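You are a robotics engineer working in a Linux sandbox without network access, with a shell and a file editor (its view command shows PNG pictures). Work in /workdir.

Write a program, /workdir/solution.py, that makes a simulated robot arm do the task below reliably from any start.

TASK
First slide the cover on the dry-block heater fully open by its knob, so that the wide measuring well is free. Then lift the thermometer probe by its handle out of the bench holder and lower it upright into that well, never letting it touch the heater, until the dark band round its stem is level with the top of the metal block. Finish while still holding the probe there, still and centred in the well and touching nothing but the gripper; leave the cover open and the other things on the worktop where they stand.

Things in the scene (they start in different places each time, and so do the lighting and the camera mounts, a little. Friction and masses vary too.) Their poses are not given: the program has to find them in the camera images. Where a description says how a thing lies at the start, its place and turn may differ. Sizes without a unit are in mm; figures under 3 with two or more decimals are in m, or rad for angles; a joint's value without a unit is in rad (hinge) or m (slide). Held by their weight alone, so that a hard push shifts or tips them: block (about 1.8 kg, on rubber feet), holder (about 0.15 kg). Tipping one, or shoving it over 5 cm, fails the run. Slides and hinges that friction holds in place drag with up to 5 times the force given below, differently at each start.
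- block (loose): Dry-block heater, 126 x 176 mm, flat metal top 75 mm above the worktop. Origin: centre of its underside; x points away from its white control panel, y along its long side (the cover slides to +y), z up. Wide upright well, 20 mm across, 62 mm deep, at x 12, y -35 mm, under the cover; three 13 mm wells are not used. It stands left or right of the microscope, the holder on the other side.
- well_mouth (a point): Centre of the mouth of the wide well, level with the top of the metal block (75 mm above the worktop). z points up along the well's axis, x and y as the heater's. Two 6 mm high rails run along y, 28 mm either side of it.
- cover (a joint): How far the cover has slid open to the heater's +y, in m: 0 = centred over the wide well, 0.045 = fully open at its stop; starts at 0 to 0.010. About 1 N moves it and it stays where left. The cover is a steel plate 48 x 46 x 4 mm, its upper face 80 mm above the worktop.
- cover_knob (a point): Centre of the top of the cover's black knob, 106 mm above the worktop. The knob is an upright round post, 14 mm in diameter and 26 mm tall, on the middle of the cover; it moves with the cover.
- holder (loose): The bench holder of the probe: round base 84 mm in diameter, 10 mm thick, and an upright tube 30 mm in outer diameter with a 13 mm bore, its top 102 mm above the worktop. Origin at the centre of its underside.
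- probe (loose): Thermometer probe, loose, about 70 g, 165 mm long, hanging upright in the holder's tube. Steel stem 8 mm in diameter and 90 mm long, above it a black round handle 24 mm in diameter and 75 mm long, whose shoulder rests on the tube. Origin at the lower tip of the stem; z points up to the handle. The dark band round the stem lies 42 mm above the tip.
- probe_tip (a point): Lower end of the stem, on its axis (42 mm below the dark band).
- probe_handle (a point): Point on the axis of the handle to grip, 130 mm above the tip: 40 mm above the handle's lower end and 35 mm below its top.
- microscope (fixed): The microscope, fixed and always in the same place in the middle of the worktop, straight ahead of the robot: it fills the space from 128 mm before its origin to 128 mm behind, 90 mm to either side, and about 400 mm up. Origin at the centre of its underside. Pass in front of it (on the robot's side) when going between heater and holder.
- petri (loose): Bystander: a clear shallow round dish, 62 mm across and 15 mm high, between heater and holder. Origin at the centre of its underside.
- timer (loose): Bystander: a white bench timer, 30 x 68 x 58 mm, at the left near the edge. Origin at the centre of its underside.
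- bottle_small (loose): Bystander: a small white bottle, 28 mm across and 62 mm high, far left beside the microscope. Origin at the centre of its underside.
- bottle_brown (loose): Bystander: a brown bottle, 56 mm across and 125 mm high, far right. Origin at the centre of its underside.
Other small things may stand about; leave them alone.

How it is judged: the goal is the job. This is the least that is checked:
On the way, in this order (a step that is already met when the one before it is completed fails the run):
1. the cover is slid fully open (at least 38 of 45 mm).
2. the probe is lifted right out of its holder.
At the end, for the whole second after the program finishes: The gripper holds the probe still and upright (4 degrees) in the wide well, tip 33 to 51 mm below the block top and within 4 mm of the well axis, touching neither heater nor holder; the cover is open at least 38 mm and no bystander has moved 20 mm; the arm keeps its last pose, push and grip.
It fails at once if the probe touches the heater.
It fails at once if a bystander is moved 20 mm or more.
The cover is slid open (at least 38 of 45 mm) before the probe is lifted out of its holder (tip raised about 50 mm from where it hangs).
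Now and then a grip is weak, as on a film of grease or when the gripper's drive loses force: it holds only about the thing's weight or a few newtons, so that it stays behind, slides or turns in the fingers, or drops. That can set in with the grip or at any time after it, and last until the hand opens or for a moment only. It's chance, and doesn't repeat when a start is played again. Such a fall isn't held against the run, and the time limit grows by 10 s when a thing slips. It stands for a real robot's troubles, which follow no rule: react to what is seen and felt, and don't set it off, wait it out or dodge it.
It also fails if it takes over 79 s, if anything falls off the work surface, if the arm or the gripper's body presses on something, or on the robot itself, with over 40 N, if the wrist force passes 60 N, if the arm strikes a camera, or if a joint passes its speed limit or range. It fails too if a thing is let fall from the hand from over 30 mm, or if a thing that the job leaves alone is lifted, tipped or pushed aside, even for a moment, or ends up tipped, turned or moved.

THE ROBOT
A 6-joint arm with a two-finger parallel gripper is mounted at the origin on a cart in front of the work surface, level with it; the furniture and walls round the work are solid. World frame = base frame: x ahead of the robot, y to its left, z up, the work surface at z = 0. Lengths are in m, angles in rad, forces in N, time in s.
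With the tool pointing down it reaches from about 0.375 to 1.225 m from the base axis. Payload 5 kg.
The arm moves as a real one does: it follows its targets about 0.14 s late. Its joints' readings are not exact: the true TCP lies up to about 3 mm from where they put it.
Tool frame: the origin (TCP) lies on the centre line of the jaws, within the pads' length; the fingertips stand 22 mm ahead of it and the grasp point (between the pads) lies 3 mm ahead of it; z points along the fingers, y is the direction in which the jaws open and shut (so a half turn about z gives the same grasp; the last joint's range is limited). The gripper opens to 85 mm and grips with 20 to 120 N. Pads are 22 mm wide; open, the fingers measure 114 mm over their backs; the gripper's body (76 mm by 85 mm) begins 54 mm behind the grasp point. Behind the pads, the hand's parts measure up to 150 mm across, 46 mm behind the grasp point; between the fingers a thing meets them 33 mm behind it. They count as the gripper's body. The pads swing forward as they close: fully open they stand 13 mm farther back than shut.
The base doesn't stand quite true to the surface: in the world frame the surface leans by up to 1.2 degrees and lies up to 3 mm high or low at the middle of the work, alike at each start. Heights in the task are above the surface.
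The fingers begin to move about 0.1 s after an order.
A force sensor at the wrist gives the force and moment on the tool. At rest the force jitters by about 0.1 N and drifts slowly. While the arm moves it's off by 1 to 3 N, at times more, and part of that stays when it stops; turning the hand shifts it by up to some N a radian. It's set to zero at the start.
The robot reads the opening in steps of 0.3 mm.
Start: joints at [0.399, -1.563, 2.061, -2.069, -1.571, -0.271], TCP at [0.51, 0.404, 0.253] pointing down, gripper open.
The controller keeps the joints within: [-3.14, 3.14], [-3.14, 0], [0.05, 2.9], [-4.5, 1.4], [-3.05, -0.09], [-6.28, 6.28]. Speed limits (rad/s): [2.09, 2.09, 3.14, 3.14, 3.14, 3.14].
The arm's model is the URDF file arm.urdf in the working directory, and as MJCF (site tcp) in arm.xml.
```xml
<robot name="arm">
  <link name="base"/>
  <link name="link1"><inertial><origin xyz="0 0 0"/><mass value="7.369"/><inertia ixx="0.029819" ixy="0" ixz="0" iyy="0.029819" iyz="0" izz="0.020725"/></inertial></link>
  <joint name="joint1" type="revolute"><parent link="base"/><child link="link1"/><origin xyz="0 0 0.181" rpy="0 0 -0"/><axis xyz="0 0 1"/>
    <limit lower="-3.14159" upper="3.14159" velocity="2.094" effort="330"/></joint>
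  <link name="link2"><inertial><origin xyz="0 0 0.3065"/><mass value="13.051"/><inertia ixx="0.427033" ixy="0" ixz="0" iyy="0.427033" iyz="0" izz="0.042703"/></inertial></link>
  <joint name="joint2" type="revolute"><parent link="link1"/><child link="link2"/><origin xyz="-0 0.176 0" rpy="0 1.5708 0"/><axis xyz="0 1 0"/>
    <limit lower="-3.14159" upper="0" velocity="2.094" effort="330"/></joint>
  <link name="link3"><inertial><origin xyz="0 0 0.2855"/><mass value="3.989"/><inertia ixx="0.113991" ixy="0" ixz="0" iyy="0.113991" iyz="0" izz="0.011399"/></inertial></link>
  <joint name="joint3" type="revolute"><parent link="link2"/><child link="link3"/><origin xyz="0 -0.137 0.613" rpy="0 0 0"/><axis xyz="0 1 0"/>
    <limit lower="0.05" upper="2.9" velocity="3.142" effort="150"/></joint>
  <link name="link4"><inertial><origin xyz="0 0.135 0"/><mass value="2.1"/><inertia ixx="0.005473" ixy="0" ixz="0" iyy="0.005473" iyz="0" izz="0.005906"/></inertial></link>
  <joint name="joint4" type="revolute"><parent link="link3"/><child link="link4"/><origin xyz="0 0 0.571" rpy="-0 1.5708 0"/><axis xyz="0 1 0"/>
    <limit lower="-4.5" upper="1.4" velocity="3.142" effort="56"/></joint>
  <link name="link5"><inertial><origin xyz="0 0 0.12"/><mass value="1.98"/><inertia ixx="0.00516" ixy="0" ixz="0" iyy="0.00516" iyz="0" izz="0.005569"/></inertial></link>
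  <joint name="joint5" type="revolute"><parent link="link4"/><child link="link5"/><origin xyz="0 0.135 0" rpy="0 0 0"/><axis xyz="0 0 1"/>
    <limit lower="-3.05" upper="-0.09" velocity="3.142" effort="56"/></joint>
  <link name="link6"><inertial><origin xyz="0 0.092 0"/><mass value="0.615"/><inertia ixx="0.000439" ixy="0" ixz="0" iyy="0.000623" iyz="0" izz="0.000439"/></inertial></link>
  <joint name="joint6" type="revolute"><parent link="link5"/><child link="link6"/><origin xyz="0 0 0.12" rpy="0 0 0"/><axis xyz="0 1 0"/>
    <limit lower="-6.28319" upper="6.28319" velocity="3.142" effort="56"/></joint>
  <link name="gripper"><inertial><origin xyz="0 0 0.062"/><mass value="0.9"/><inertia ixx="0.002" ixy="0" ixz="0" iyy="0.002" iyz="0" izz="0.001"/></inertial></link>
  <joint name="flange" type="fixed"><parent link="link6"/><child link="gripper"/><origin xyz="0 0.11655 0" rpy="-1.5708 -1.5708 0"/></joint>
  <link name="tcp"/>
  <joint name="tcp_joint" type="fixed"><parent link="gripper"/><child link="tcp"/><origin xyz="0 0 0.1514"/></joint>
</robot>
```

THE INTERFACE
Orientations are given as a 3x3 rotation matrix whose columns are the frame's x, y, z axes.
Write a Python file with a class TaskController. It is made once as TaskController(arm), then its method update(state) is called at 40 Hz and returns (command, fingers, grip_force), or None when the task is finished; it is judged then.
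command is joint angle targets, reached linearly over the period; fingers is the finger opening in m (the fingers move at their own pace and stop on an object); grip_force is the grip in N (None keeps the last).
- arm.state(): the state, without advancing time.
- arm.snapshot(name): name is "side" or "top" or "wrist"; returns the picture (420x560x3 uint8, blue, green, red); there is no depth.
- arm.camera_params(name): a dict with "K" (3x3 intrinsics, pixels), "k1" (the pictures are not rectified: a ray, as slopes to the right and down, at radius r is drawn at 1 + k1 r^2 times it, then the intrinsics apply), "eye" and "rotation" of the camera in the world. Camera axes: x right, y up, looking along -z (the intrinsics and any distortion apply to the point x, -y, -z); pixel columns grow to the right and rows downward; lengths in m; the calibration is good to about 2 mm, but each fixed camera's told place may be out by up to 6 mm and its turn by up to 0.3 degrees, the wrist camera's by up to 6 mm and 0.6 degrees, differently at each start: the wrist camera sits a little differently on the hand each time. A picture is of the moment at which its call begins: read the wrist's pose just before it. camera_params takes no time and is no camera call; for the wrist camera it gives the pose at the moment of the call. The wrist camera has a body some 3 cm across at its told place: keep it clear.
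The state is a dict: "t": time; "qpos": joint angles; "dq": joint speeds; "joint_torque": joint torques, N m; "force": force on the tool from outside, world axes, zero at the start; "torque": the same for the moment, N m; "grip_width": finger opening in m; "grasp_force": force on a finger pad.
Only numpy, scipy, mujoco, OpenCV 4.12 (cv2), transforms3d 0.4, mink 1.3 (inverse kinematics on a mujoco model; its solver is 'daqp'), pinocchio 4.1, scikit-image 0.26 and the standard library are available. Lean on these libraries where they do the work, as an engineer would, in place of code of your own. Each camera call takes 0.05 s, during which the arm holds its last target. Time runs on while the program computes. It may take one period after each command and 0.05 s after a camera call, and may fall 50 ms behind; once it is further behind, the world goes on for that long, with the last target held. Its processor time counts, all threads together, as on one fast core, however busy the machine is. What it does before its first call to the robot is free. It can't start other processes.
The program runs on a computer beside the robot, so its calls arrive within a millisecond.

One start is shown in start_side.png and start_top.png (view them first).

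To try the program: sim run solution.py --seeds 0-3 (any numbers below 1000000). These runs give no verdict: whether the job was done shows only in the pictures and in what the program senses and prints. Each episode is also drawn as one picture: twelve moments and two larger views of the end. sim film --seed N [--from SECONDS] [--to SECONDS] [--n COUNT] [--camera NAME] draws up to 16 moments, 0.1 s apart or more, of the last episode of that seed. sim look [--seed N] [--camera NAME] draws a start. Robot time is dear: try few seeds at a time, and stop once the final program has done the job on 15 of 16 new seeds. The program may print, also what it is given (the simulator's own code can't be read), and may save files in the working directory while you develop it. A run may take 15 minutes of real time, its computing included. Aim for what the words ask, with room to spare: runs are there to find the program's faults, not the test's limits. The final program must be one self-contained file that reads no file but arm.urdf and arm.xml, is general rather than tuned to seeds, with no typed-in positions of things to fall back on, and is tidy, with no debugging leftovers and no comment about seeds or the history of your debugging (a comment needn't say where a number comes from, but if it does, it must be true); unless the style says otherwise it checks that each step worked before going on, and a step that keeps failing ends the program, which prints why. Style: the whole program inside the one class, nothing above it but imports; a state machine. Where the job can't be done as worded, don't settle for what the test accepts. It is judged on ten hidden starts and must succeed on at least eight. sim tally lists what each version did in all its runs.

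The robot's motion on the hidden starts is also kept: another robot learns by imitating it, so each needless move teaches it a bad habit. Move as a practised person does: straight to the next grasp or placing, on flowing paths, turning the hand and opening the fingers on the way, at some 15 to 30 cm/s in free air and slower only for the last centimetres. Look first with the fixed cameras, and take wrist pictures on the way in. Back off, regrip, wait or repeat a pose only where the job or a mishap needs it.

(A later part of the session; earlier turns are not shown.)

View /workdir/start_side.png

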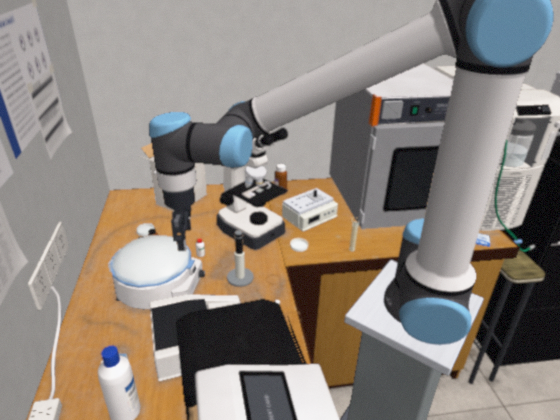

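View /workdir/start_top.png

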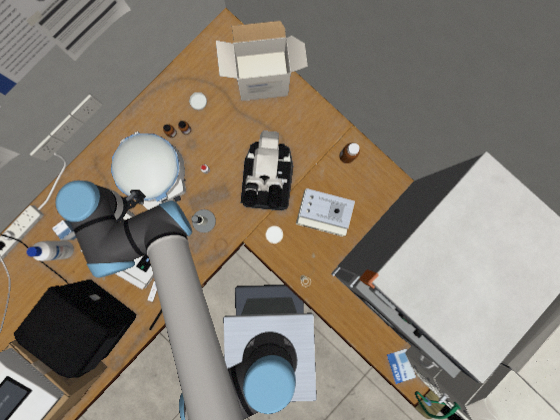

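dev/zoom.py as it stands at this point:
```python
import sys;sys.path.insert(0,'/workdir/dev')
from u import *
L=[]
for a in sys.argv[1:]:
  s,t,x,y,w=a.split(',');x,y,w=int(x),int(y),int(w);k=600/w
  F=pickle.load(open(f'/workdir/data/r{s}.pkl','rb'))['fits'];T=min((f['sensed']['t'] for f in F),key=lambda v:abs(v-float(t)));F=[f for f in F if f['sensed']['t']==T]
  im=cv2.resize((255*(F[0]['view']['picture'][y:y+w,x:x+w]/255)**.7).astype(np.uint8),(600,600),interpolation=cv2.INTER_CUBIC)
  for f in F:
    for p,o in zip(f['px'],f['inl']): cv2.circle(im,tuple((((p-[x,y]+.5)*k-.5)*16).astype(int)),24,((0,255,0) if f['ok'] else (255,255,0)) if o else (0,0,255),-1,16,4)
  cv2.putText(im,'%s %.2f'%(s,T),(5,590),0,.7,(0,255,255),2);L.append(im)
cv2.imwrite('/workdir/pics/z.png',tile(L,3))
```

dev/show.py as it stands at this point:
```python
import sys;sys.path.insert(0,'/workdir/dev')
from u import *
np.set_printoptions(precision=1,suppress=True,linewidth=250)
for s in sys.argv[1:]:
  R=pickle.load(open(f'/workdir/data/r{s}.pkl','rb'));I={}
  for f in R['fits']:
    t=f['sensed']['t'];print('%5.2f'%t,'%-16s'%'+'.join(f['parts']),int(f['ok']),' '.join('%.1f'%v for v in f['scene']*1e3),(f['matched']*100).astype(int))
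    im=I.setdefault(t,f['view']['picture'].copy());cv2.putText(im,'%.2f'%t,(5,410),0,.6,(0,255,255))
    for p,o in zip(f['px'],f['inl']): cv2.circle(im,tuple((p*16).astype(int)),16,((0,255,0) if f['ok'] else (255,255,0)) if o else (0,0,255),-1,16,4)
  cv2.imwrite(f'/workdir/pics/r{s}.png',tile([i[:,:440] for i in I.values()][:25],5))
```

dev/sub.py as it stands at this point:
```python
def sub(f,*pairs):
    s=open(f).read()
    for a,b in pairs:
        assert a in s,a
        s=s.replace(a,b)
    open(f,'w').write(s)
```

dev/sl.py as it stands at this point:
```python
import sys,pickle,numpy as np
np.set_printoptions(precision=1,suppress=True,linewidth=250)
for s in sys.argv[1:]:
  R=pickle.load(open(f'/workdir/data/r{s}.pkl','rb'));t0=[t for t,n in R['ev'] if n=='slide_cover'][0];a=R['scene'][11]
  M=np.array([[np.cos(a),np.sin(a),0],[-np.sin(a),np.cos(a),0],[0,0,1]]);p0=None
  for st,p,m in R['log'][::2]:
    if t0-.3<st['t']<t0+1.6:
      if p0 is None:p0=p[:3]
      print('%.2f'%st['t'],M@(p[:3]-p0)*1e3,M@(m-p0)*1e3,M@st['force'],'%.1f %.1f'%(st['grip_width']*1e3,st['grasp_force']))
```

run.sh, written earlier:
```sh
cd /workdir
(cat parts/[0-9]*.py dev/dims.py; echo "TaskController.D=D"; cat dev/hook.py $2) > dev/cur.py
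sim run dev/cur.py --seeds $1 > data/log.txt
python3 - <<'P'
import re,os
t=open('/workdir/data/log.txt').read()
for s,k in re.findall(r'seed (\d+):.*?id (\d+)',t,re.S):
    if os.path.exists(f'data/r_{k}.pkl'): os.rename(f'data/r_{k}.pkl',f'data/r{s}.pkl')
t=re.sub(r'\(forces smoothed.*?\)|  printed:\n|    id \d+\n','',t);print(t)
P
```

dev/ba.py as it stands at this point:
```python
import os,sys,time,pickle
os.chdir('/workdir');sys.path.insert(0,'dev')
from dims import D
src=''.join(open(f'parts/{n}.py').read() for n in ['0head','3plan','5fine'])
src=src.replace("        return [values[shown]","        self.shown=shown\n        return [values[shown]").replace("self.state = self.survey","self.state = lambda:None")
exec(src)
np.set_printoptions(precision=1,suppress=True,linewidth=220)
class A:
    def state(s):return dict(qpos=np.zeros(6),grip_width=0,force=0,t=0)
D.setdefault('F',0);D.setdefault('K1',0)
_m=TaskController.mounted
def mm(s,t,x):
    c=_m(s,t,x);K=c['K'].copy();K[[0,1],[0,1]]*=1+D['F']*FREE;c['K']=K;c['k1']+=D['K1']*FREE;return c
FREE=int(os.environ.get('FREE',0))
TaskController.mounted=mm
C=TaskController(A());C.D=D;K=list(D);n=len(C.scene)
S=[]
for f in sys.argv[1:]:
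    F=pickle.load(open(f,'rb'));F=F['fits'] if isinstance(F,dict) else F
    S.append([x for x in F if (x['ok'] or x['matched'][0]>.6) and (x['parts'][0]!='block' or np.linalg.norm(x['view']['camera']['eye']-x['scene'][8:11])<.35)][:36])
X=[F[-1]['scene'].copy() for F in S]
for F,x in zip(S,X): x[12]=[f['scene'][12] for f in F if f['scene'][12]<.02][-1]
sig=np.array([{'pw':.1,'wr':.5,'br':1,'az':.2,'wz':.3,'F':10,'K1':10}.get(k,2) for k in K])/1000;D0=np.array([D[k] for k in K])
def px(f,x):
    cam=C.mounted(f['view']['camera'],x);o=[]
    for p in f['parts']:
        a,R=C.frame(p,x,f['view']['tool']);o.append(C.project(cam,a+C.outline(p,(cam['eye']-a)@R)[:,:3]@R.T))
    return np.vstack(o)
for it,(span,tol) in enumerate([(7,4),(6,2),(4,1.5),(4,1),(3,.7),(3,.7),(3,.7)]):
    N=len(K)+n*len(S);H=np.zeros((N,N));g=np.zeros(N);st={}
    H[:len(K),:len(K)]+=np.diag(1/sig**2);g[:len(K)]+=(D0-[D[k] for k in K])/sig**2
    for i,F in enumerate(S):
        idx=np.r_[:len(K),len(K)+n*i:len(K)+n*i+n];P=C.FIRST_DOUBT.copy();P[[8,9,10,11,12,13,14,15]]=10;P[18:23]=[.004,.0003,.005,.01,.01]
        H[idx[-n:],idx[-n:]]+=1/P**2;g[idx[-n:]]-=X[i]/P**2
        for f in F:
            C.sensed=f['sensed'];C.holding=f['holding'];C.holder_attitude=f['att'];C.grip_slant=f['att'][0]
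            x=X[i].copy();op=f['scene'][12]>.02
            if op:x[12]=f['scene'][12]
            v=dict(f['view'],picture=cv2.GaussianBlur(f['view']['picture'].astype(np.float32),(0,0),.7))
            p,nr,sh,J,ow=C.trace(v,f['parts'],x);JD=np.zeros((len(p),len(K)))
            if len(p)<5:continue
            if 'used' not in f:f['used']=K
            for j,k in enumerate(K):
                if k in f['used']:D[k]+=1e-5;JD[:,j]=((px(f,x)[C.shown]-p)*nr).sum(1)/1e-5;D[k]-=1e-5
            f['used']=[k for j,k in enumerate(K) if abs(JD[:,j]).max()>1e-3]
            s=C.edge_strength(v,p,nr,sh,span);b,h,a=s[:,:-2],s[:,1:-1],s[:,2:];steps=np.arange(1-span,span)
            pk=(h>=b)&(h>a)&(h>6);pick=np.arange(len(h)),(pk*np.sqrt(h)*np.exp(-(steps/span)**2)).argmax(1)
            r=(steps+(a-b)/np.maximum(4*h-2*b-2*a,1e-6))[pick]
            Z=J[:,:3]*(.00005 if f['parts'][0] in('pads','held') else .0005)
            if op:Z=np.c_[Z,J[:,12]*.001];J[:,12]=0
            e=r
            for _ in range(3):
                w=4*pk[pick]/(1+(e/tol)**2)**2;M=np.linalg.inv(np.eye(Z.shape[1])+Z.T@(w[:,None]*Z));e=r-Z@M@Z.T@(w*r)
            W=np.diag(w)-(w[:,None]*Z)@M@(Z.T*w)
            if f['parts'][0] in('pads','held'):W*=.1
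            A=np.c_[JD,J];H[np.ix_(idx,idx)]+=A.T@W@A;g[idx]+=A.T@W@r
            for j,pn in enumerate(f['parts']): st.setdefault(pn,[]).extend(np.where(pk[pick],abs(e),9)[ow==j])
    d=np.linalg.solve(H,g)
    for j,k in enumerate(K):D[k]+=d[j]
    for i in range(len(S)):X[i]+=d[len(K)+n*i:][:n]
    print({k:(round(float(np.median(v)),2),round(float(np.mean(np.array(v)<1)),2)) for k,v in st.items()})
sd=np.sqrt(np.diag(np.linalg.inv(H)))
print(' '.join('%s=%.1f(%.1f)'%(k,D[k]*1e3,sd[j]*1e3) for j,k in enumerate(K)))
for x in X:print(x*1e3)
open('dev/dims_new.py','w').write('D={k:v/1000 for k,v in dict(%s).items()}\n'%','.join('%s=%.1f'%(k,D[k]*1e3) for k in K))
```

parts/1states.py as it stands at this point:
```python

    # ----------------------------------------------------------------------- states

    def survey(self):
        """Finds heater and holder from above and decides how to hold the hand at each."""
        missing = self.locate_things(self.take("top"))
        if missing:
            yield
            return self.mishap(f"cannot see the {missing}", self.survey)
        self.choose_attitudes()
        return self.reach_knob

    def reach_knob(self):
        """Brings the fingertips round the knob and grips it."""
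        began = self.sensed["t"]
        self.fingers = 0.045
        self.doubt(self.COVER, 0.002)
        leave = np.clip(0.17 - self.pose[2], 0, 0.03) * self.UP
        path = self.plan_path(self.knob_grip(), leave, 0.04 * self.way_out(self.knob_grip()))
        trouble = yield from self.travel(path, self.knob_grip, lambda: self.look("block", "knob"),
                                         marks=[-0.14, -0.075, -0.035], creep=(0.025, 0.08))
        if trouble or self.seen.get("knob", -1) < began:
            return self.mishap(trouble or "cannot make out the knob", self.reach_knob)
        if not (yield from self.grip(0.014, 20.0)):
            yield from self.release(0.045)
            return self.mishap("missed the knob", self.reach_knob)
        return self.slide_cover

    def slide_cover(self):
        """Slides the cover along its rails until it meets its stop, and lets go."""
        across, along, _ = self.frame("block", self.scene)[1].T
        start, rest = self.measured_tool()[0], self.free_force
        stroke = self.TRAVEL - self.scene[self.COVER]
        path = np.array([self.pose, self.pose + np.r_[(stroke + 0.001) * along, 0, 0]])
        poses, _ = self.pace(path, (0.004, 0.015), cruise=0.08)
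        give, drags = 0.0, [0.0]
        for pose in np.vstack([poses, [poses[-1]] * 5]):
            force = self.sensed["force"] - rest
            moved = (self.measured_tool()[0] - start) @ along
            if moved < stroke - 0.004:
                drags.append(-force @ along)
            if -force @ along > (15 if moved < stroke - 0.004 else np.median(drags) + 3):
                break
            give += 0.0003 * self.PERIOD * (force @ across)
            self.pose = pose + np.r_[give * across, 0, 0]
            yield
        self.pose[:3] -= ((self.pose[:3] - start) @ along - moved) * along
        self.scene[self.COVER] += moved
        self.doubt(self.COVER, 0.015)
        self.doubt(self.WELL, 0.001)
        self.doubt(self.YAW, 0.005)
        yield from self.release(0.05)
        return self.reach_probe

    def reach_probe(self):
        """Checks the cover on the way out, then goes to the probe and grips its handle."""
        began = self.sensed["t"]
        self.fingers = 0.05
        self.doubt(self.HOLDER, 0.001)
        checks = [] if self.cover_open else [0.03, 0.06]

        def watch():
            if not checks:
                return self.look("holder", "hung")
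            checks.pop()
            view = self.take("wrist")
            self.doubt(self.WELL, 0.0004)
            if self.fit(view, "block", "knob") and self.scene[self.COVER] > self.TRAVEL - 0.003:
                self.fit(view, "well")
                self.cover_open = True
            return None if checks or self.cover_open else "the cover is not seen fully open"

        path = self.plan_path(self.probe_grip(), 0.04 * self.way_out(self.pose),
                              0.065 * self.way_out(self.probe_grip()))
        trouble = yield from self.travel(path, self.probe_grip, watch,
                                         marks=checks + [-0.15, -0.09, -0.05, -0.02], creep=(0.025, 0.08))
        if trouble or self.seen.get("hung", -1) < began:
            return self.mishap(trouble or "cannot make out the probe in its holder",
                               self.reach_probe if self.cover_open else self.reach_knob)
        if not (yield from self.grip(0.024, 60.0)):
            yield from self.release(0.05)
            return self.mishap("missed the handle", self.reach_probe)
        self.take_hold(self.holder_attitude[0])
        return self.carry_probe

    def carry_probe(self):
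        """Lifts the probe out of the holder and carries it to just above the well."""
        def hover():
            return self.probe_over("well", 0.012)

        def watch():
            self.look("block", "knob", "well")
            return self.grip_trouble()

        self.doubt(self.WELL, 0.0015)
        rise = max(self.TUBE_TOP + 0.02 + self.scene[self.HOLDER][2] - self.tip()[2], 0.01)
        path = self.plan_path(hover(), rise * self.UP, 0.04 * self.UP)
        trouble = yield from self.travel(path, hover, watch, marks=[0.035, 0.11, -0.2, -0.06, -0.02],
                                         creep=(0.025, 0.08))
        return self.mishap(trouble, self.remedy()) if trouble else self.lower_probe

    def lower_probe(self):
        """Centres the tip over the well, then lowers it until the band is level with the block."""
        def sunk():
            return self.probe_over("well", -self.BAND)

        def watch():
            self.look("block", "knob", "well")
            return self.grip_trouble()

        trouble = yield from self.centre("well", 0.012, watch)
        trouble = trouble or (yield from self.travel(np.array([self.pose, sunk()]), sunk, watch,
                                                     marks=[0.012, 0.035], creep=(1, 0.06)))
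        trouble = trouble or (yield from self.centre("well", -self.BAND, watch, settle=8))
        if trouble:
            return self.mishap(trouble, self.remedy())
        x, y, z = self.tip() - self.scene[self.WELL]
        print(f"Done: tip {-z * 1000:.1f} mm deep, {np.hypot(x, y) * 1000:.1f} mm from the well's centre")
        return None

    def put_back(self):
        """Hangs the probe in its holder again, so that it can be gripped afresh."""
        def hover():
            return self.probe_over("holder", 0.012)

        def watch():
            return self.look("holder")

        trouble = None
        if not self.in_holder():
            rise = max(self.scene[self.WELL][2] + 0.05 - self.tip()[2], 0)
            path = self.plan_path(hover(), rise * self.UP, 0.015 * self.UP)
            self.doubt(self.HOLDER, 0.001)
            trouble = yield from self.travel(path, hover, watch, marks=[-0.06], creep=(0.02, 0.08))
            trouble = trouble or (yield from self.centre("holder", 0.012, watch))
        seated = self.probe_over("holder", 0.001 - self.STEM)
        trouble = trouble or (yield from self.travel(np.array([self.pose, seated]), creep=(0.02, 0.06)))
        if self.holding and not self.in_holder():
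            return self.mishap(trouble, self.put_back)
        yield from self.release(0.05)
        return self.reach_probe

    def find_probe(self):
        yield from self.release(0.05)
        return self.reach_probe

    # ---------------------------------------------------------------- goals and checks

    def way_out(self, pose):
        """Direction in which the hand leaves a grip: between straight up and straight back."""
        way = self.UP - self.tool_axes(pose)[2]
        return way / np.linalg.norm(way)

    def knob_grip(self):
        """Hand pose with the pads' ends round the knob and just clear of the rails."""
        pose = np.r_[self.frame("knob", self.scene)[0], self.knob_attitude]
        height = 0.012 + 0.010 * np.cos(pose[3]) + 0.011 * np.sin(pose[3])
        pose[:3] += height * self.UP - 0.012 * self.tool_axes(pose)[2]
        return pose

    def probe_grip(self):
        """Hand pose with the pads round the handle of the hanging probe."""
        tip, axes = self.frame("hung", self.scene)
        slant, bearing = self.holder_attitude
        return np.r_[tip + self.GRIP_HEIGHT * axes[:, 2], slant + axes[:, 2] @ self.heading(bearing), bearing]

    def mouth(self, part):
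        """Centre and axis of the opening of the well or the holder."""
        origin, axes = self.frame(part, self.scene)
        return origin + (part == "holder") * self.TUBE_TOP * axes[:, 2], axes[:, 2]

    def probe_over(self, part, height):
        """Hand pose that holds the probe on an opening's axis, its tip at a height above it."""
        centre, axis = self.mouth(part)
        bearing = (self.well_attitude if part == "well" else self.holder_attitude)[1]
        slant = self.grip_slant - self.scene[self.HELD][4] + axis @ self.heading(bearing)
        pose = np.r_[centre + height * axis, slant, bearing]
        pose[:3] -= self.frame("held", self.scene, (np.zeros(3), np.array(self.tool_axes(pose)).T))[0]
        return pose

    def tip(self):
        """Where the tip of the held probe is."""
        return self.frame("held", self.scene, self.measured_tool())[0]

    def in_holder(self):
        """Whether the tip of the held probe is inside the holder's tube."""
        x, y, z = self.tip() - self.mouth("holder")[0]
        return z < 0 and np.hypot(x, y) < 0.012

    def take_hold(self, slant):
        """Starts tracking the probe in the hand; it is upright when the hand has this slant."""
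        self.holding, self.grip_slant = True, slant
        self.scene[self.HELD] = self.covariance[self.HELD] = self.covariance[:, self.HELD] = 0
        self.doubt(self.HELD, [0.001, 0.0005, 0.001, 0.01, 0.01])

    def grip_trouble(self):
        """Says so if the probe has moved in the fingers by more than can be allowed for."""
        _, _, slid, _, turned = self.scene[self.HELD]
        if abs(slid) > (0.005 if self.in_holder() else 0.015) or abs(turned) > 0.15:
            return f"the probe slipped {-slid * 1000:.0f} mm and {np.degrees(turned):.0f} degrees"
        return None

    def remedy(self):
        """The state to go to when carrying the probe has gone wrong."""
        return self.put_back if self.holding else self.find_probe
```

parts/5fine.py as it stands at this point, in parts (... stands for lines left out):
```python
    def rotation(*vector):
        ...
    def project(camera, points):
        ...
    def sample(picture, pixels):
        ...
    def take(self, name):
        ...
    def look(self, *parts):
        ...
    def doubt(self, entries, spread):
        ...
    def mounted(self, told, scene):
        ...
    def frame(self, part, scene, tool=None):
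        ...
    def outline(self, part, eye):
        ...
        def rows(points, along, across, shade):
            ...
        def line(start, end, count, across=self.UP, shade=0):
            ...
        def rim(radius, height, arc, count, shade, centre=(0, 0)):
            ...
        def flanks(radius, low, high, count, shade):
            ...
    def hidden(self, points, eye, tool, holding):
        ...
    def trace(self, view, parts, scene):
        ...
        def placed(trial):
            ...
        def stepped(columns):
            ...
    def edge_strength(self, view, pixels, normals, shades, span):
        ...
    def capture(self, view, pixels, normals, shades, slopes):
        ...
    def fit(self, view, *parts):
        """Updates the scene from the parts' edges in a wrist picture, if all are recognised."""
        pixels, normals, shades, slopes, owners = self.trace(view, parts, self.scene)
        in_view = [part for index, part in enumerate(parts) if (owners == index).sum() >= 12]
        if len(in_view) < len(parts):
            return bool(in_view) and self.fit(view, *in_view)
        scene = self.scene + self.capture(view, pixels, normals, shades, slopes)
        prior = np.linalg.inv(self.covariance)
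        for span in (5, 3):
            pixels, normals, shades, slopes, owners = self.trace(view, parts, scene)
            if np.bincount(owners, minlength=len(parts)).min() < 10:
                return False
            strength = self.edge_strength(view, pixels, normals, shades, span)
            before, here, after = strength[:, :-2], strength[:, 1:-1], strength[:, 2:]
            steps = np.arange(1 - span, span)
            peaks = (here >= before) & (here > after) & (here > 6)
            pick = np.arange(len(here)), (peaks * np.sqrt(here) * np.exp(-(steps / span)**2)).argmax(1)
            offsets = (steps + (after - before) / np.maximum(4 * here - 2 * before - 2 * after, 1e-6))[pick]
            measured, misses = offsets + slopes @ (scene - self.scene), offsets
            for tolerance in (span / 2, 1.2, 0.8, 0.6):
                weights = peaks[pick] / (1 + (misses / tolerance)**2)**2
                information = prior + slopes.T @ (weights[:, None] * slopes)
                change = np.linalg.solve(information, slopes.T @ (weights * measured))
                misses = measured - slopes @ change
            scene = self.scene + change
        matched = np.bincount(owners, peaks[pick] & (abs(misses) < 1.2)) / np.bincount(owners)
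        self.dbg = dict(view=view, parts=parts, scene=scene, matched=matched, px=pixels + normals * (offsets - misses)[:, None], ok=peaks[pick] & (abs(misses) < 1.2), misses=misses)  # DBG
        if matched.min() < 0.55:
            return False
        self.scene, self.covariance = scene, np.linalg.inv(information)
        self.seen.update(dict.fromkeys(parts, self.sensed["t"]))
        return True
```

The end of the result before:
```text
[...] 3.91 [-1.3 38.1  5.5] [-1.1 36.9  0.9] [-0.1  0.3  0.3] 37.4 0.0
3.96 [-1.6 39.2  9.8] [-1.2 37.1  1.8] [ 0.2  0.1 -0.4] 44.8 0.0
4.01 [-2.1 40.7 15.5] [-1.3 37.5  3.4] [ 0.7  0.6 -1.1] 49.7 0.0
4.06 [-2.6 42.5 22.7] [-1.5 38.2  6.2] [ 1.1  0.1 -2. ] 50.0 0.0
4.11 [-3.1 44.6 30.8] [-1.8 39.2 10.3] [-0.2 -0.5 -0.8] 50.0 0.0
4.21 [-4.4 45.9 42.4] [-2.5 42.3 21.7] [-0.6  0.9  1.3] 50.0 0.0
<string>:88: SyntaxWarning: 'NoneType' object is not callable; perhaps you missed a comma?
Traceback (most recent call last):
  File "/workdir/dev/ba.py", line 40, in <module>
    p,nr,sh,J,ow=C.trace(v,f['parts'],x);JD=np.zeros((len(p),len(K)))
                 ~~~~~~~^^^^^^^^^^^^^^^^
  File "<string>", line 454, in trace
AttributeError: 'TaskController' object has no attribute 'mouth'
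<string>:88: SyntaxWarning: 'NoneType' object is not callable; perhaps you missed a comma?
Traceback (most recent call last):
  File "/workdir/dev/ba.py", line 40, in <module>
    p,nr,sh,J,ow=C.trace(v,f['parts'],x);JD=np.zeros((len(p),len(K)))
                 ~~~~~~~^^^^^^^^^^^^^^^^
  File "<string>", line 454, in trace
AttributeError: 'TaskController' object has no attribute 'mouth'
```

```bash
cd /workdir; sed -i "s/\['0head','3plan','5fine'\]/['0head','1states','3plan','5fine']/; s/.replace(\"self.state = self.survey\",\"self.state = lambda:None\")//" dev/ba.py
export OMP_NUM_THREADS=1; FREE=1 python3 dev/ba.py data/f{2,5,7}.pkl data/r[0-3].pkl | tail -9 ; python3 dev/ba.py data/f{2,5,7}.pkl data/r[0-3].pkl | tail -9
```

```text
{'pads': (0.26, 0.91), 'block': (0.11, 0.96), 'knob': (0.09, 0.95), 'holder': (0.19, 0.87), 'hung': (0.19, 0.97), 'held': (0.42, 0.69), 'well': (0.18, 0.92)}
pe=19.7(1.1) ph=-0.2(0.1) pt=7.0(2.0) pw=11.0(0.1) pr=2.0(0.1) x0=45.9(0.1) x1=50.0(0.1) sc=1.9(0.0) sz=-0.9(0.0) ax=28.5(0.0) aw=2.7(0.0) az=5.3(0.1) ktz=28.8(0.1) y0=50.0(0.1) y1=119.9(0.2) sr=6.6(0.0) sx=23.9(0.0) sy=97.0(0.1) wr=10.2(0.0) wz=-1.0(0.1) kb=7.9(0.0) kz=5.2(0.1) kr=6.9(0.0) kt=6.6(0.1) br=40.8(0.1) b0=1.0(0.7) b1=9.2(0.7) tr=14.7(0.0) tz=101.1(0.6) hr=11.7(0.0) h0=91.5(0.6) h1=91.2(0.6) rr=11.6(0.1) r0=148.6(0.6) r1=153.1(0.7) cr=9.9(0.1) cz=163.6(0.7) st=4.0(0.1) bdr=3.8(0.4) bd0=40.3(0.8) bd1=43.7(0.8) tipr=3.4(0.6) tipz=0.8(1.2) F=-0.1(1.0) K1=3.6(1.2)
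[  -2.1    4.6    2.4    2.     3.     5.1    8.1    6.5  452.8  165.5   76.  -249.3    6.7  503.2 -219.2    0.7    0.1   -0.3    0.     0.     0.     0.     0. ]
[  -1.3   -3.6   -0.5   -3.3    1.8    3.7    8.5    6.3  528.9 -252.4   74.  -132.2   10.   551.5  172.2    0.1    0.3   -0.2    0.     0.     0.     0.     0. ]
[   0.7    0.9   -0.1    4.7   -0.3   -3.6    1.1    8.2  544.3 -309.2   74.7 -168.     4.6  401.8  210.8    3.1   -0.    -0.2    0.     0.     0.     0.     0. ]
[  -2.4    4.3    0.2    1.3   -3.    -3.8    4.4    8.8  475.2  166.9   76.4 -297.5    0.3    0.     0.     0.     0.     0.     0.     0.     0.     0.     0. ]
[   4.     3.5   -0.5   -0.4    1.1    0.7    2.7    9.2  524.3 -327.7   74.6  268.1    7.9  435.7  146.5    2.1    0.2    0.2   -2.5    0.3   -1.9    4.6    3.3]
[  -0.2    4.7    2.6    1.1    7.4    6.1    6.9    9.2  453.3  165.7   76.1 -251.6    6.7  503.6 -218.8    0.8   -0.    -0.2    3.3   -0.1    1.8    1.5   -3.3]
[  -0.1    1.2   -1.6    1.     2.4    0.7    4.     7.2  516.3 -315.3   74.9   44.4    6.     0.     0.     0.     0.     0.     0.     0.     0.     0.     0. ]
{'pads': (0.26, 0.9), 'block': (0.11, 0.96), 'knob': (0.09, 0.95), 'holder': (0.19, 0.87), 'hung': (0.19, 0.97), 'held': (0.41, 0.69), 'well': (0.18, 0.92)}
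pe=19.9(1.1) ph=-0.2(0.1) pt=7.0(2.0) pw=11.0(0.1) pr=2.0(0.1) x0=45.9(0.1) x1=50.0(0.1) sc=1.9(0.0) sz=-1.0(0.0) ax=28.5(0.0) aw=2.7(0.0) az=5.3(0.1) ktz=28.8(0.1) y0=49.9(0.1) y1=119.9(0.2) sr=6.6(0.0) sx=23.9(0.0) sy=97.1(0.1) wr=10.2(0.0) wz=-1.0(0.1) kb=7.8(0.0) kz=5.2(0.1) kr=6.9(0.0) kt=6.6(0.1) br=40.8(0.1) b0=1.0(0.7) b1=9.3(0.7) tr=14.7(0.0) tz=101.2(0.6) hr=11.7(0.0) h0=91.5(0.6) h1=91.2(0.6) rr=11.6(0.1) r0=148.6(0.6) r1=153.1(0.7) cr=9.9(0.1) cz=163.6(0.7) st=3.9(0.1) bdr=3.8(0.4) bd0=40.3(0.8) bd1=43.7(0.8) tipr=3.4(0.6) tipz=0.8(1.2) F=0.0(10.0) K1=0.0(10.0)
[  -2.3    4.8    2.2    1.7    2.9    5.     8.1    6.3  452.7  165.5   75.9 -249.2    6.7  503.1 -219.2    0.6    0.1   -0.3    0.     0.     0.     0.     0. ]
[  -1.3   -3.5   -0.8   -3.5    1.9    3.6    8.6    6.4  529.  -252.5   73.9 -132.2   10.   551.5  172.2   -0.     0.3   -0.2    0.     0.     0.     0.     0. ]
[   0.5    1.1   -0.3    4.3   -0.3   -3.7    1.     8.3  544.3 -309.1   74.7 -168.5    4.6  401.7  210.9    3.    -0.1   -0.3    0.     0.     0.     0.     0. ]
[  -2.4    4.4    0.     1.1   -2.9   -3.8    4.4    8.8  475.2  166.8   76.2 -297.5    0.4    0.     0.     0.     0.     0.     0.     0.     0.     0.     0. ]
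[   3.9    3.7   -0.6   -0.9    0.5    1.1    2.3    9.3  524.4 -327.8   74.6  268.4    8.   435.8  146.5    2.1    0.1    0.1   -2.5    0.3   -2.     4.7    3. ]
[  -0.2    4.9    2.5    0.7    7.3    5.9    6.6    8.9  453.3  165.6   76.  -251.6    6.7  503.6 -218.7    0.7    0.    -0.2    3.3   -0.1    1.8    1.3   -3.2]
[  -0.1    1.2   -1.7    1.4    2.1    0.6    4.7    7.4  516.3 -315.3   74.8   44.7    6.1    0.     0.     0.     0.     0.     0.     0.     0.     0.     0. ]
```

```bash
cd /workdir; cp dev/dims_new.py dev/dims.py; sed -i 's/pe=19.9/pe=20.5/' dev/dims.py; python3 dev/zoom.py 1,12.74,160,280,130 1,12.74,160,150,130 1,12.74,180,40,100 2,13.3,170,290,130 2,13.3,170,160,130 2,13.3,200,70,100; python3 dev/show.py 2 | cut -c1-160
```

View /workdir/pics/z.png

```text
 1.23 pads             1 -0.8 4.4 0.4 2.0 2.9 0.4 0.0 0.0 460.2 164.1 75.0 -244.3 5.0 508.0 -219.0 0.0 0.0 0.0 0.0 0.0 0.0 0.0 0.0 [89]
 1.23 block            1 -0.9 4.5 0.4 1.6 1.9 0.3 3.6 2.8 455.3 163.3 75.1 -251.0 5.0 508.0 -219.0 0.0 0.0 0.0 0.0 0.0 0.0 0.0 0.0 [98]
 1.51 pads             1 -0.6 4.5 0.5 1.7 3.8 0.6 3.7 3.4 455.0 163.5 75.3 -251.7 5.0 508.0 -219.0 0.0 0.0 0.0 0.0 0.0 0.0 0.0 0.0 [78]
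 1.51 block+knob       1 -0.4 5.1 0.2 -2.5 5.4 -0.4 9.6 -2.1 454.1 163.4 75.4 -258.2 8.6 508.0 -219.0 0.0 0.0 0.0 0.0 0.0 0.0 0.0 0.0 [ 76 100]
 1.73 pads             1 -0.2 5.1 0.2 -2.5 6.6 0.5 9.8 -1.1 453.9 163.5 75.4 -258.2 8.6 508.0 -219.0 0.0 0.0 0.0 0.0 0.0 0.0 0.0 0.0 [92]
 1.73 block+knob       1 -0.3 4.9 0.2 -1.4 6.4 0.4 11.1 -3.2 453.7 163.6 75.0 -260.6 45.3 508.0 -219.0 0.0 0.0 0.0 0.0 0.0 0.0 0.0 0.0 [62 85]
 4.13 block+knob       0 -0.2 4.9 0.2 -1.3 6.5 0.7 11.3 -4.5 453.4 163.9 75.0 -260.3 45.3 508.0 -219.0 0.0 0.0 0.0 0.0 0.0 0.0 0.0 0.0 [ 51 100]
 4.33 block+knob       0 -0.3 4.9 0.2 -1.4 6.4 0.6 11.2 -4.1 453.0 163.7 75.2 -260.1 45.1 508.0 -219.0 0.0 0.0 0.0 0.0 0.0 0.0 0.0 0.0 [50 79]
 4.41 pads             1 -0.2 4.9 0.2 -1.3 7.1 0.6 11.3 -2.7 453.7 163.6 75.0 -260.9 45.3 508.0 -219.0 0.0 0.0 0.0 0.0 0.0 0.0 0.0 0.0 [89]
 4.41 block+knob       1 -0.2 4.9 0.2 -1.2 7.1 0.7 11.5 -3.7 453.4 163.9 75.6 -262.8 45.2 508.0 -219.0 0.0 0.0 0.0 0.0 0.0 0.0 0.0 0.0 [64 58]
 4.88 pads             1 -0.1 4.9 0.3 -1.2 7.8 1.0 11.6 -3.1 453.4 163.9 75.6 -263.0 45.2 508.0 -219.0 0.0 0.0 0.0 0.0 0.0 0.0 0.0 0.0 [100]
 4.88 block+knob       0 -0.0 5.0 0.2 -1.6 8.1 1.2 11.5 -3.0 453.8 164.2 75.3 -262.9 45.2 508.0 -219.0 0.0 0.0 0.0 0.0 0.0 0.0 0.0 0.0 [72 52]
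 5.31 pads             1 -0.0 4.9 0.3 -1.2 8.3 1.2 11.6 -2.7 453.3 164.0 75.6 -263.3 45.2 508.0 -219.0 0.0 0.0 0.0 0.0 0.0 0.0 0.0 0.0 [96]
 5.31 block+knob       1 -0.0 4.9 0.3 -1.3 8.2 1.4 10.9 -4.4 453.0 164.4 75.1 -263.1 45.5 508.0 -219.0 0.0 0.0 0.0 0.0 0.0 0.0 0.0 0.0 [59 82]
 6.88 block+knob       1 -0.0 4.9 0.3 -1.1 8.3 1.4 10.8 -6.2 453.2 164.6 75.1 -266.4 44.9 508.0 -219.0 0.0 0.0 0.0 0.0 0.0 0.0 0.0 0.0 [ 56 100]
 6.88 well             0 -0.0 4.9 0.3 -1.2 8.3 1.4 10.8 -6.1 453.1 164.6 75.1 -266.8 44.9 508.0 -219.0 0.0 0.0 0.0 0.0 0.0 0.0 0.0 0.0 [44]
 7.08 block+knob       1 -0.0 4.9 0.3 -0.8 8.1 1.3 10.9 -7.6 452.9 164.5 75.2 -267.2 44.7 508.0 -219.0 0.0 0.0 0.0 0.0 0.0 0.0 0.0 0.0 [55 82]
 7.08 well             1 -0.0 4.9 0.3 -1.0 8.2 1.4 11.4 -7.9 452.9 164.5 75.1 -266.9 44.6 508.0 -219.0 0.0 0.0 0.0 0.0 0.0 0.0 0.0 0.0 [56]
 8.76 pads             1 0.0 4.9 0.3 -0.9 8.6 1.1 11.5 -7.8 452.9 164.5 75.1 -267.3 44.6 508.0 -219.0 0.0 0.0 0.0 0.0 0.0 0.0 0.0 0.0 [89]
 8.76 holder+hung      1 0.0 5.2 0.1 -3.5 8.5 0.9 8.9 -6.1 452.9 164.2 75.1 -267.8 44.6 506.3 -221.1 0.1 0.8 0.1 0.0 0.0 0.0 0.0 0.0 [ 93 100]
 9.01 pads             1 0.1 5.2 0.1 -3.4 8.8 0.7 9.0 -6.0 452.8 164.2 75.1 -268.2 44.6 506.3 -221.2 0.1 0.8 0.1 0.0 0.0 0.0 0.0 0.0 [82]
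 9.01 holder+hung      1 -0.2 5.3 0.1 -3.7 6.8 1.3 8.5 -6.1 453.0 164.2 75.1 -266.5 44.6 507.0 -220.2 0.1 0.7 0.1 0.0 0.0 0.0 0.0 0.0 [ 93 100]
 9.21 pads             1 -0.2 5.2 0.1 -3.6 7.2 1.1 8.5 -6.1 453.0 164.2 75.1 -266.9 44.6 507.0 -220.2 0.1 0.7 0.1 0.0 0.0 0.0 0.0 0.0 [89]
 9.21 holder+hung      1 -0.2 5.2 0.1 -3.5 6.8 1.0 8.2 -5.4 453.0 164.1 75.1 -266.9 44.6 506.7 -219.7 -0.2 0.6 0.1 0.0 0.0 0.0 0.0 0.0 [ 89 100]
 9.46 pads             1 -0.2 5.2 0.1 -3.5 7.1 1.0 8.2 -5.3 452.9 164.1 75.1 -267.2 44.6 506.6 -219.8 -0.2 0.6 0.1 0.0 0.0 0.0 0.0 0.0 [92]
 9.46 holder+hung      1 -0.1 5.3 0.1 -3.7 7.4 1.0 7.7 -4.3 452.9 164.1 75.1 -267.6 44.6 506.0 -219.8 -0.5 0.5 0.1 0.0 0.0 0.0 0.0 0.0 [ 88 100]
10.56 held             1 -0.1 5.3 0.1 -3.7 7.4 1.0 7.7 -4.3 452.9 164.0 75.1 -267.6 44.6 506.0 -219.8 -0.5 0.5 0.1 0.1 0.1 0.2 -1.5 0.5 [88]
10.91 held             1 -0.1 5.3 0.1 -3.7 7.4 1.0 7.6 -4.3 452.9 164.1 75.1 -267.6 44.6 506.0 -219.8 -0.5 0.5 0.1 0.1 0.2 0.2 -2.4 -1.3 [93]
12.03 held             1 -0.1 5.3 0.1 -3.7 7.4 1.0 7.6 -4.3 452.9 164.1 75.1 -267.6 44.6 506.0 -219.8 -0.5 0.5 0.1 0.1 0.1 0.2 -2.4 -1.1 [95]
12.58 held             1 -0.1 5.3 0.1 -3.7 7.4 1.0 7.6 -4.3 452.9 164.1 75.1 -267.6 44.6 506.0 -219.8 -0.5 0.5 0.1 0.1 0.1 0.2 -3.0 -0.9 [84]
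12.58 block+well       0 -0.1 5.3 0.1 -3.7 7.5 1.6 7.5 -3.9 455.4 166.9 76.2 -267.1 44.6 505.9 -219.9 -0.4 0.5 0.1 0.1 0.1 0.2 -2.4 -0.9 [ 45 100]
12.91 held             1 -0.1 5.3 0.1 -3.7 7.4 1.0 7.6 -4.3 452.9 164.1 75.1 -267.6 44.6 506.0 -219.8 -0.5 0.5 0.1 0.0 0.1 0.2 -3.2 -1.9 [89]
12.91 block+knob+well  0 -0.1 5.1 0.2 -2.8 7.4 1.3 8.9 -3.8 455.3 164.9 73.6 -267.7 44.0 505.9 -219.7 -0.5 0.5 0.2 0.1 0.1 0.3 -2.9 -2.9 [ 52 100 100]
13.26 held             1 -0.1 5.3 0.1 -3.7 7.4 1.0 7.6 -4.3 452.9 164.1 75.1 -267.6 44.6 506.0 -219.8 -0.5 0.5 0.1 0.1 0.1 0.1 -3.1 0.5 [82]
13.26 block+knob+well  1 -0.1 5.2 0.1 -3.0 7.4 1.3 8.8 -3.9 454.9 164.8 74.4 -267.6 44.0 505.9 -219.7 -0.5 0.5 0.2 0.1 0.1 0.1 -2.9 -0.3 [ 67 100  97]
13.63 held             1 -0.1 5.2 0.2 -3.0 7.4 1.3 8.8 -3.9 454.9 164.8 74.4 -267.6 44.0 505.9 -219.7 -0.5 0.5 0.2 0.0 0.1 0.2 -3.1 -3.4 [91]
13.63 block+knob+well  1 -0.1 5.2 0.2 -2.9 7.4 1.3 8.9 -4.1 455.0 164.8 74.4 -267.5 43.9 505.9 -219.7 -0.4 0.5 0.2 0.0 0.1 0.2 -3.1 -3.5 [ 58 100 100]
13.98 held             1 -0.1 5.2 0.2 -2.9 7.4 1.3 8.9 -4.1 455.0 164.8 74.4 -267.5 43.9 505.9 -219.7 -0.4 0.5 0.2 -0.1 0.1 0.2 -3.1 -4.1 [89]
13.98 block+knob+well  1 -0.1 5.1 0.2 -2.7 7.4 1.3 9.1 -4.3 455.0 164.8 74.3 -267.5 43.8 505.9 -219.7 -0.4 0.5 0.2 -0.1 0.1 0.2 -3.2 -4.2 [ 64 100 100]
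14.38 held             1 -0.1 5.1 0.2 -2.7 7.4 1.3 9.1 -4.3 455.0 164.8 74.3 -267.5 43.8 505.9 -219.7 -0.4 0.5 0.2 -0.1 0.2 0.2 -3.1 -3.1 [86]
14.38 block+knob+well  0 -0.1 5.1 0.2 -2.8 7.4 1.4 8.9 -4.5 455.0 164.5 74.0 -267.4 43.7 505.9 -219.7 -0.4 0.6 0.2 -0.1 0.2 0.2 -3.0 -3.0 [ 54  85 100]
15.01 held             1 -0.1 5.1 0.2 -2.7 7.4 1.3 9.1 -4.3 455.0 164.8 74.3 -267.5 43.8 505.9 -219.7 -0.4 0.5 0.2 -0.1 0.2 0.2 -3.2 -2.4 [87]
15.01 block+knob+well  1 -0.1 5.2 0.1 -3.2 7.5 1.5 8.4 -4.6 455.2 163.9 73.9 -267.3 43.8 505.9 -219.8 -0.4 0.6 0.2 -0.1 0.2 0.2 -3.0 -1.9 [ 59  70 100]
```

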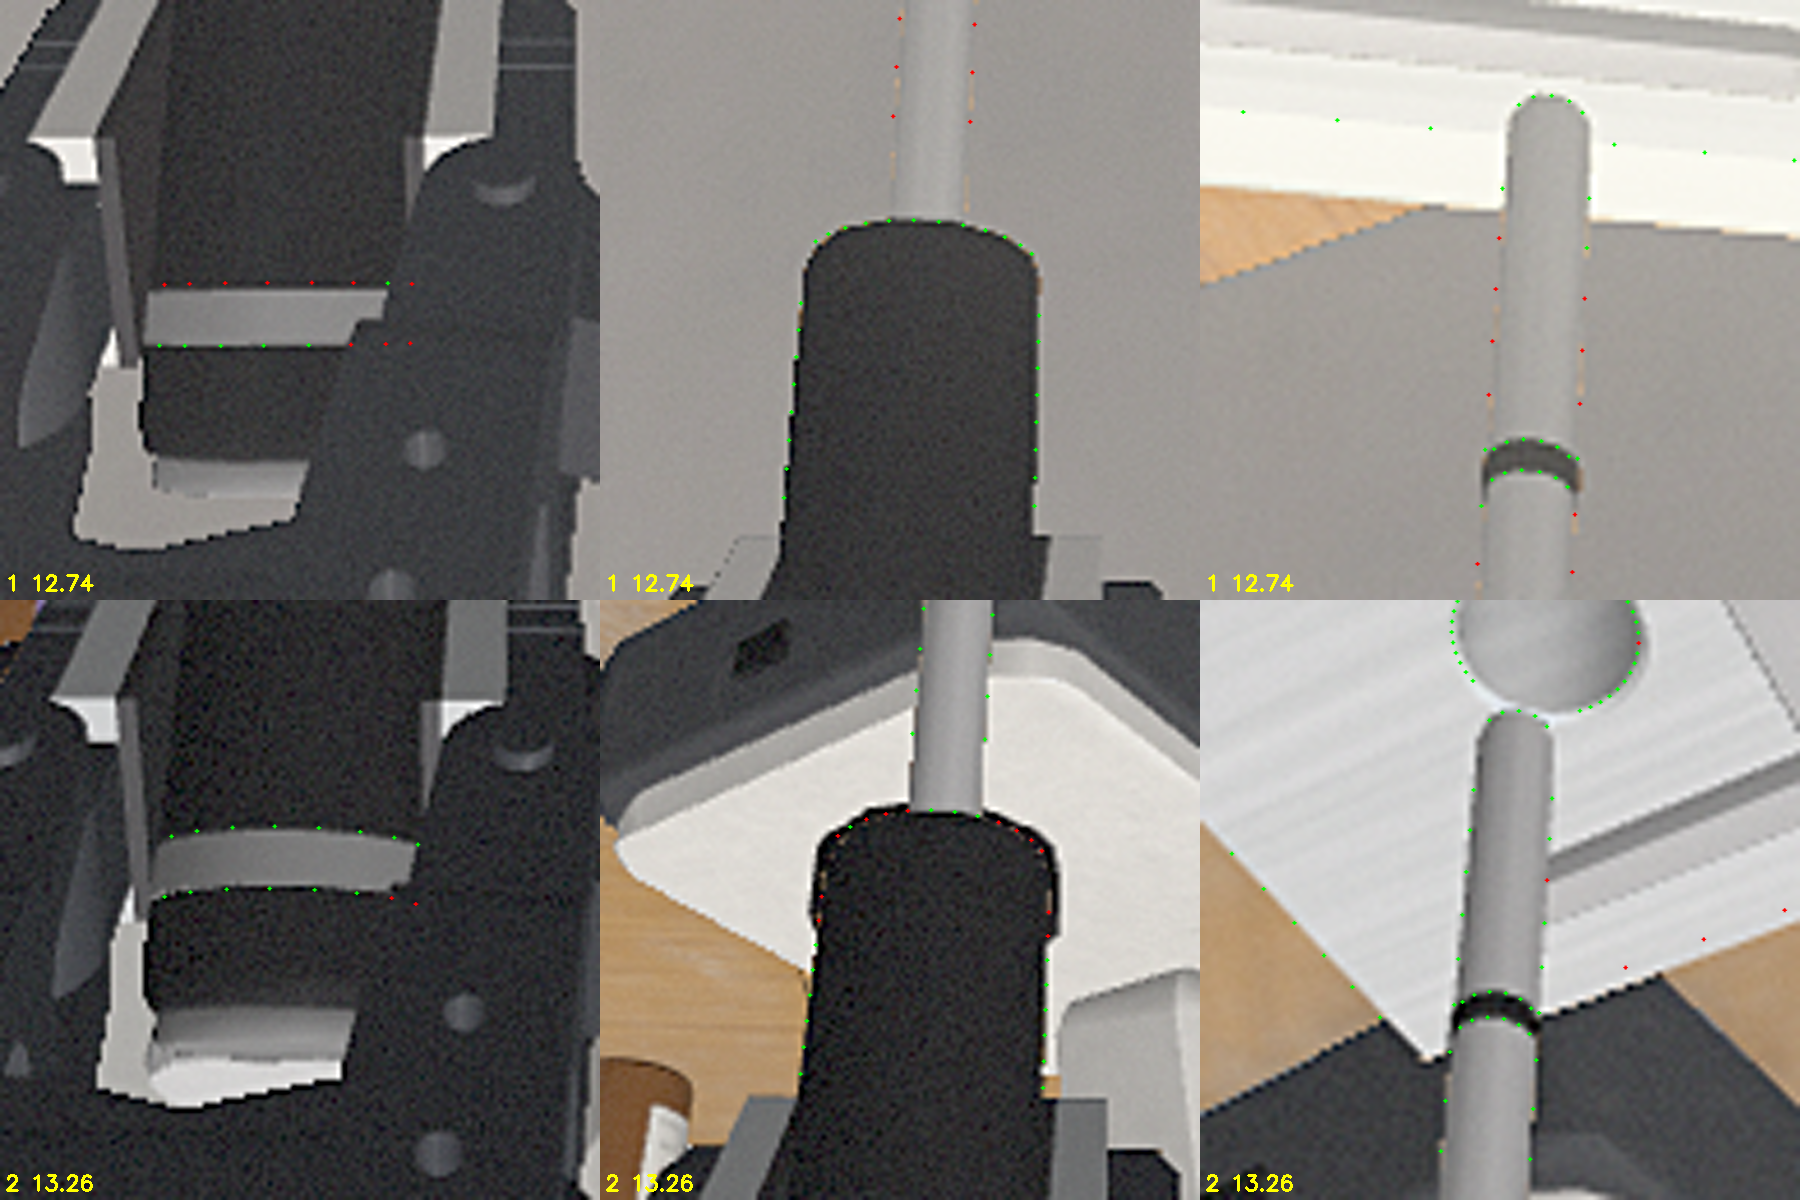

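```bash
cd /workdir; python3 - <<'E'
import sys;sys.path.insert(0,'dev')
from sub import sub
sub('parts/1states.py',("(stroke + 0.001) * along","(stroke + 0.007) * along"),("(0.004, 0.015), cruise=0.08","(0.008, 0.012), cruise=0.1"),("np.vstack([poses, [poses[-1]] * 5])","poses"),
("self.scene[self.COVER] += moved","self.scene[self.COVER] += min(moved, stroke)"),("self.doubt(self.COVER, 0.015)","self.doubt(self.COVER, 0.01)"),
("self.pose[:3] -= ((self.pose[:3] - start) @ along - moved) * along","self.pose = self.pose - np.r_[((self.pose[:3] - start) @ along - moved) * along, 0, 0]"),
("        self.scene[self.COVER] +=","        self.scene = self.scene.copy()  # DBG\n        self.scene[self.COVER] +="),
("""                self.fit(view, "well")
""",""))
sub('parts/5fine.py',("weights = peaks[pick] /","weights = trust * peaks[pick] /"),("        for span in (5, 3):","        trust = 0.15 if parts == (\"pads\",) else 1.0\n        for span in (5, 3):"))
E
bash dev/run.sh 0,3,4,5,6,7; python3 dev/sl.py 4 | sed -n 4,36p
```

```text
seed 0: ran (12.57 s, 0.14 s of it while the program computed)
  peaks : {'wrist_N': 9.37, 'joint_speed': 0.51}
    Done: tip 41.9 mm deep, 0.6 mm from the well's centre
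    [(0.0, 'reach_knob'), (2.64, 'slide_cover'), (3.69, 'reach_probe'), (7.02, 'carry_probe'), (9.84, 'lower_probe'), (11.22, None)] [ 25.  90.  40. 134. 134.]
seed 3: ran (15.71 s, 0.16 s of it while the program computed)
  peaks : {'wrist_N': 5.54, 'joint_speed': 0.49}
    Done: tip 41.8 mm deep, 0.5 mm from the well's centre
    [(0.0, 'reach_knob'), (4.51, 'slide_cover'), (5.48, 'reach_probe'), (9.03, 'carry_probe'), (13.01, 'lower_probe'), (14.36, None)] [ 50. 126.  50.  98.  22.]
seed 4: ran (13.67 s, 0.15 s of it while the program computed)
  peaks : {'wrist_N': 9.84, 'joint_speed': 0.66}
    Done: tip 42.0 mm deep, 0.5 mm from the well's centre
    [(0.0, 'reach_knob'), (2.7, 'slide_cover'), (3.67, 'reach_probe'), (7.55, 'carry_probe'), (10.95, 'lower_probe'), (12.32, None)] [ 20. 102.  50. 162. 162.]
seed 5: ran (15.72 s, 0.17 s of it while the program computed)
  peaks : {'wrist_N': 6.47, 'joint_speed': 0.56}
    Done: tip 42.0 mm deep, 0.5 mm from the well's centre
    [(0.0, 'reach_knob'), (4.42, 'slide_cover'), (5.8, 'reach_probe'), (9.57, 'carry_probe'), (13.03, 'lower_probe'), (14.38, None)] [ 40. 146.  45. 142. 142.]
seed 6: ran (14.75 s, 0.15 s of it while the program computed)
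  peaks : {'wrist_N': 7.02, 'joint_speed': 0.34}
    Done: tip 41.7 mm deep, 0.6 mm from the well's centre
    [(0.0, 'reach_knob'), (2.52, 'slide_cover'), (3.45, 'reach_probe'), (8.03, 'carry_probe'), (12.03, 'lower_probe'), (13.4, None)] [15. 66. 40.  6. 86.]
seed 7: ran (17.22 s, 0.23 s of it while the program computed)
  peaks : {'wrist_N': 6.36, 'joint_speed': 0.42}
    Done: tip 41.8 mm deep, 0.4 mm from the well's centre
    [(0.0, 'reach_knob'), (4.89, 'slide_cover'), (5.92, 'reach_probe'), (10.55, 'carry_probe'), (14.53, 'lower_probe'), (15.88, None)] [40. 10. 45. 54. 18.]
seed 0 drawn, picture: /workdir/pics/film_35_0.png
seed 3 drawn, picture: /workdir/pics/film_35_3.png
seed 4 drawn, picture: /workdir/pics/film_35_4.png
seed 5 drawn, picture: /workdir/pics/film_35_5.png
seed 6 drawn, picture: /workdir/pics/film_35_6.png
seed 7 drawn, picture: /workdir/pics/film_35_7.png
6 run

2.60 [0. 0. 0.] [-0.  -0.   0.1] [0.3 0.4 0. ] 20.5 0.0
2.65 [0. 0. 0.] [-0.  0.  0.] [2.3 2.6 3.5] 13.1 13.5
2.70 [-0.   0.2  0. ] [0.1 0.1 0.1] [0.3 0.7 1.5] 12.8 21.0
2.75 [-0.   1.2  0. ] [0.1 0.1 0.1] [0.2 0.7 1.9] 12.8 21.0
2.80 [-0.   3.4  0. ] [0.  0.2 0.1] [-0.  -1.6  2.5] 12.8 21.0
2.85 [0.  7.1 0. ] [0.  0.6 0.1] [ 0.2 -2.8  3. ] 12.8 21.1
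2.90 [ 0.  11.7  0. ] [0.  1.8 0.1] [-0.  -2.9  3.8] 12.8 21.1
2.95 [ 0.  16.7  0. ] [0.  4.1 0.1] [-0.5 -2.3  3.4] 12.8 21.1
3.00 [ 0.  21.7  0. ] [0.1 7.4 0.1] [-0.6 -2.6  2.8] 12.8 21.1
3.05 [ 0.  26.5  0. ] [ 0.1 11.4  0.1] [-0.6 -3.4  2.1] 12.8 21.1
3.10 [ 0.  30.8  0. ] [ 0.1 15.9  0.1] [-1.3 -3.1  3.4] 12.8 21.1
3.15 [ 0.  33.9  0. ] [ 0.1 20.6  0.1] [-0.8 -2.5  4.2] 12.8 21.1
3.20 [ 0.  35.6  0. ] [ 0.1 25.1  0.1] [ 0.4 -2.3  3.5] 12.8 21.1
3.25 [ 0.  36.5  0. ] [ 0.1 28.9  0.1] [-0.4 -1.5  2.8] 12.8 21.1
3.30 [ 0.  37.1  0. ] [ 0.1 31.9  0.1] [ 0.2 -1.9  3.8] 12.8 21.1
3.35 [ 0.  37.7  0. ] [ 0.1 34.   0.1] [ 0.4 -1.6  3.6] 12.8 21.1
3.40 [ 0.  38.3  0. ] [ 0.1 35.4  0.1] [ 0.7 -2.1  3.4] 12.8 21.1
3.45 [ 0.  38.9  0. ] [ 0.1 36.5  0.1] [ 1.3 -2.6  3.3] 12.8 21.1
3.50 [ 0.  39.5  0. ] [ 0.1 37.3  0.1] [ 0.4 -2.3  3. ] 12.8 21.1
3.55 [ 0.  37.6  0. ] [ 0.1 37.7  0.1] [  0.8 -10.2   5.3] 12.8 21.1
3.60 [ 0.  37.6  0. ] [ 0.1 38.   0.1] [ 0.8 -8.1  4.9] 12.8 21.1
3.65 [ 0.  37.6  0. ] [ 0.1 37.8  0.1] [ 0.4  0.7 -0.5] 15.3 0.0
3.70 [-0.1 37.7  1. ] [ 0.  37.8  0. ] [0.6 0.3 0.2] 22.4 0.0
3.75 [-0.2 38.   2.6] [ 0.  37.7  0.1] [0.7 0.2 0.2] 29.8 0.0
3.80 [-0.4 38.4  5.3] [-0.1 37.7  0.5] [ 0.6  0.1 -0. ] 37.4 0.0
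3.85 [-0.7 39.1  9.6] [-0.2 37.8  1.4] [0.4 0.1 0.1] 44.8 0.0
3.90 [-1.2 40.  15.4] [-0.4 38.   3.1] [ 0.1 -0.1 -1.4] 49.7 0.0
3.95 [-1.8 41.2 22.7] [-0.6 38.5  5.9] [-0.1 -0.4 -1.1] 50.0 0.0
4.00 [-2.4 42.5 31.1] [-0.9 39.1 10. ] [ 0.4 -1.2 -1.5] 50.0 0.0
4.10 [-4.  42.4 43. ] [-1.7 41.  21.7] [ 0.8  0.2 -0. ] 50.0 0.0
4.15 [-6.5 36.4 48.2] [-2.1 41.9 27.3] [ 0.1 -0.9 -1.3] 50.0 0.0
4.20 [-9.4 28.9 53. ] [-2.9 41.8 33.9] [ 1.7  0.7 -0.2] 50.0 0.0
4.30 [-14.3  14.8  60.1] [-6.1 35.7 45.9] [ 0.9 -0.6 -0.8] 50.0 0.0
```

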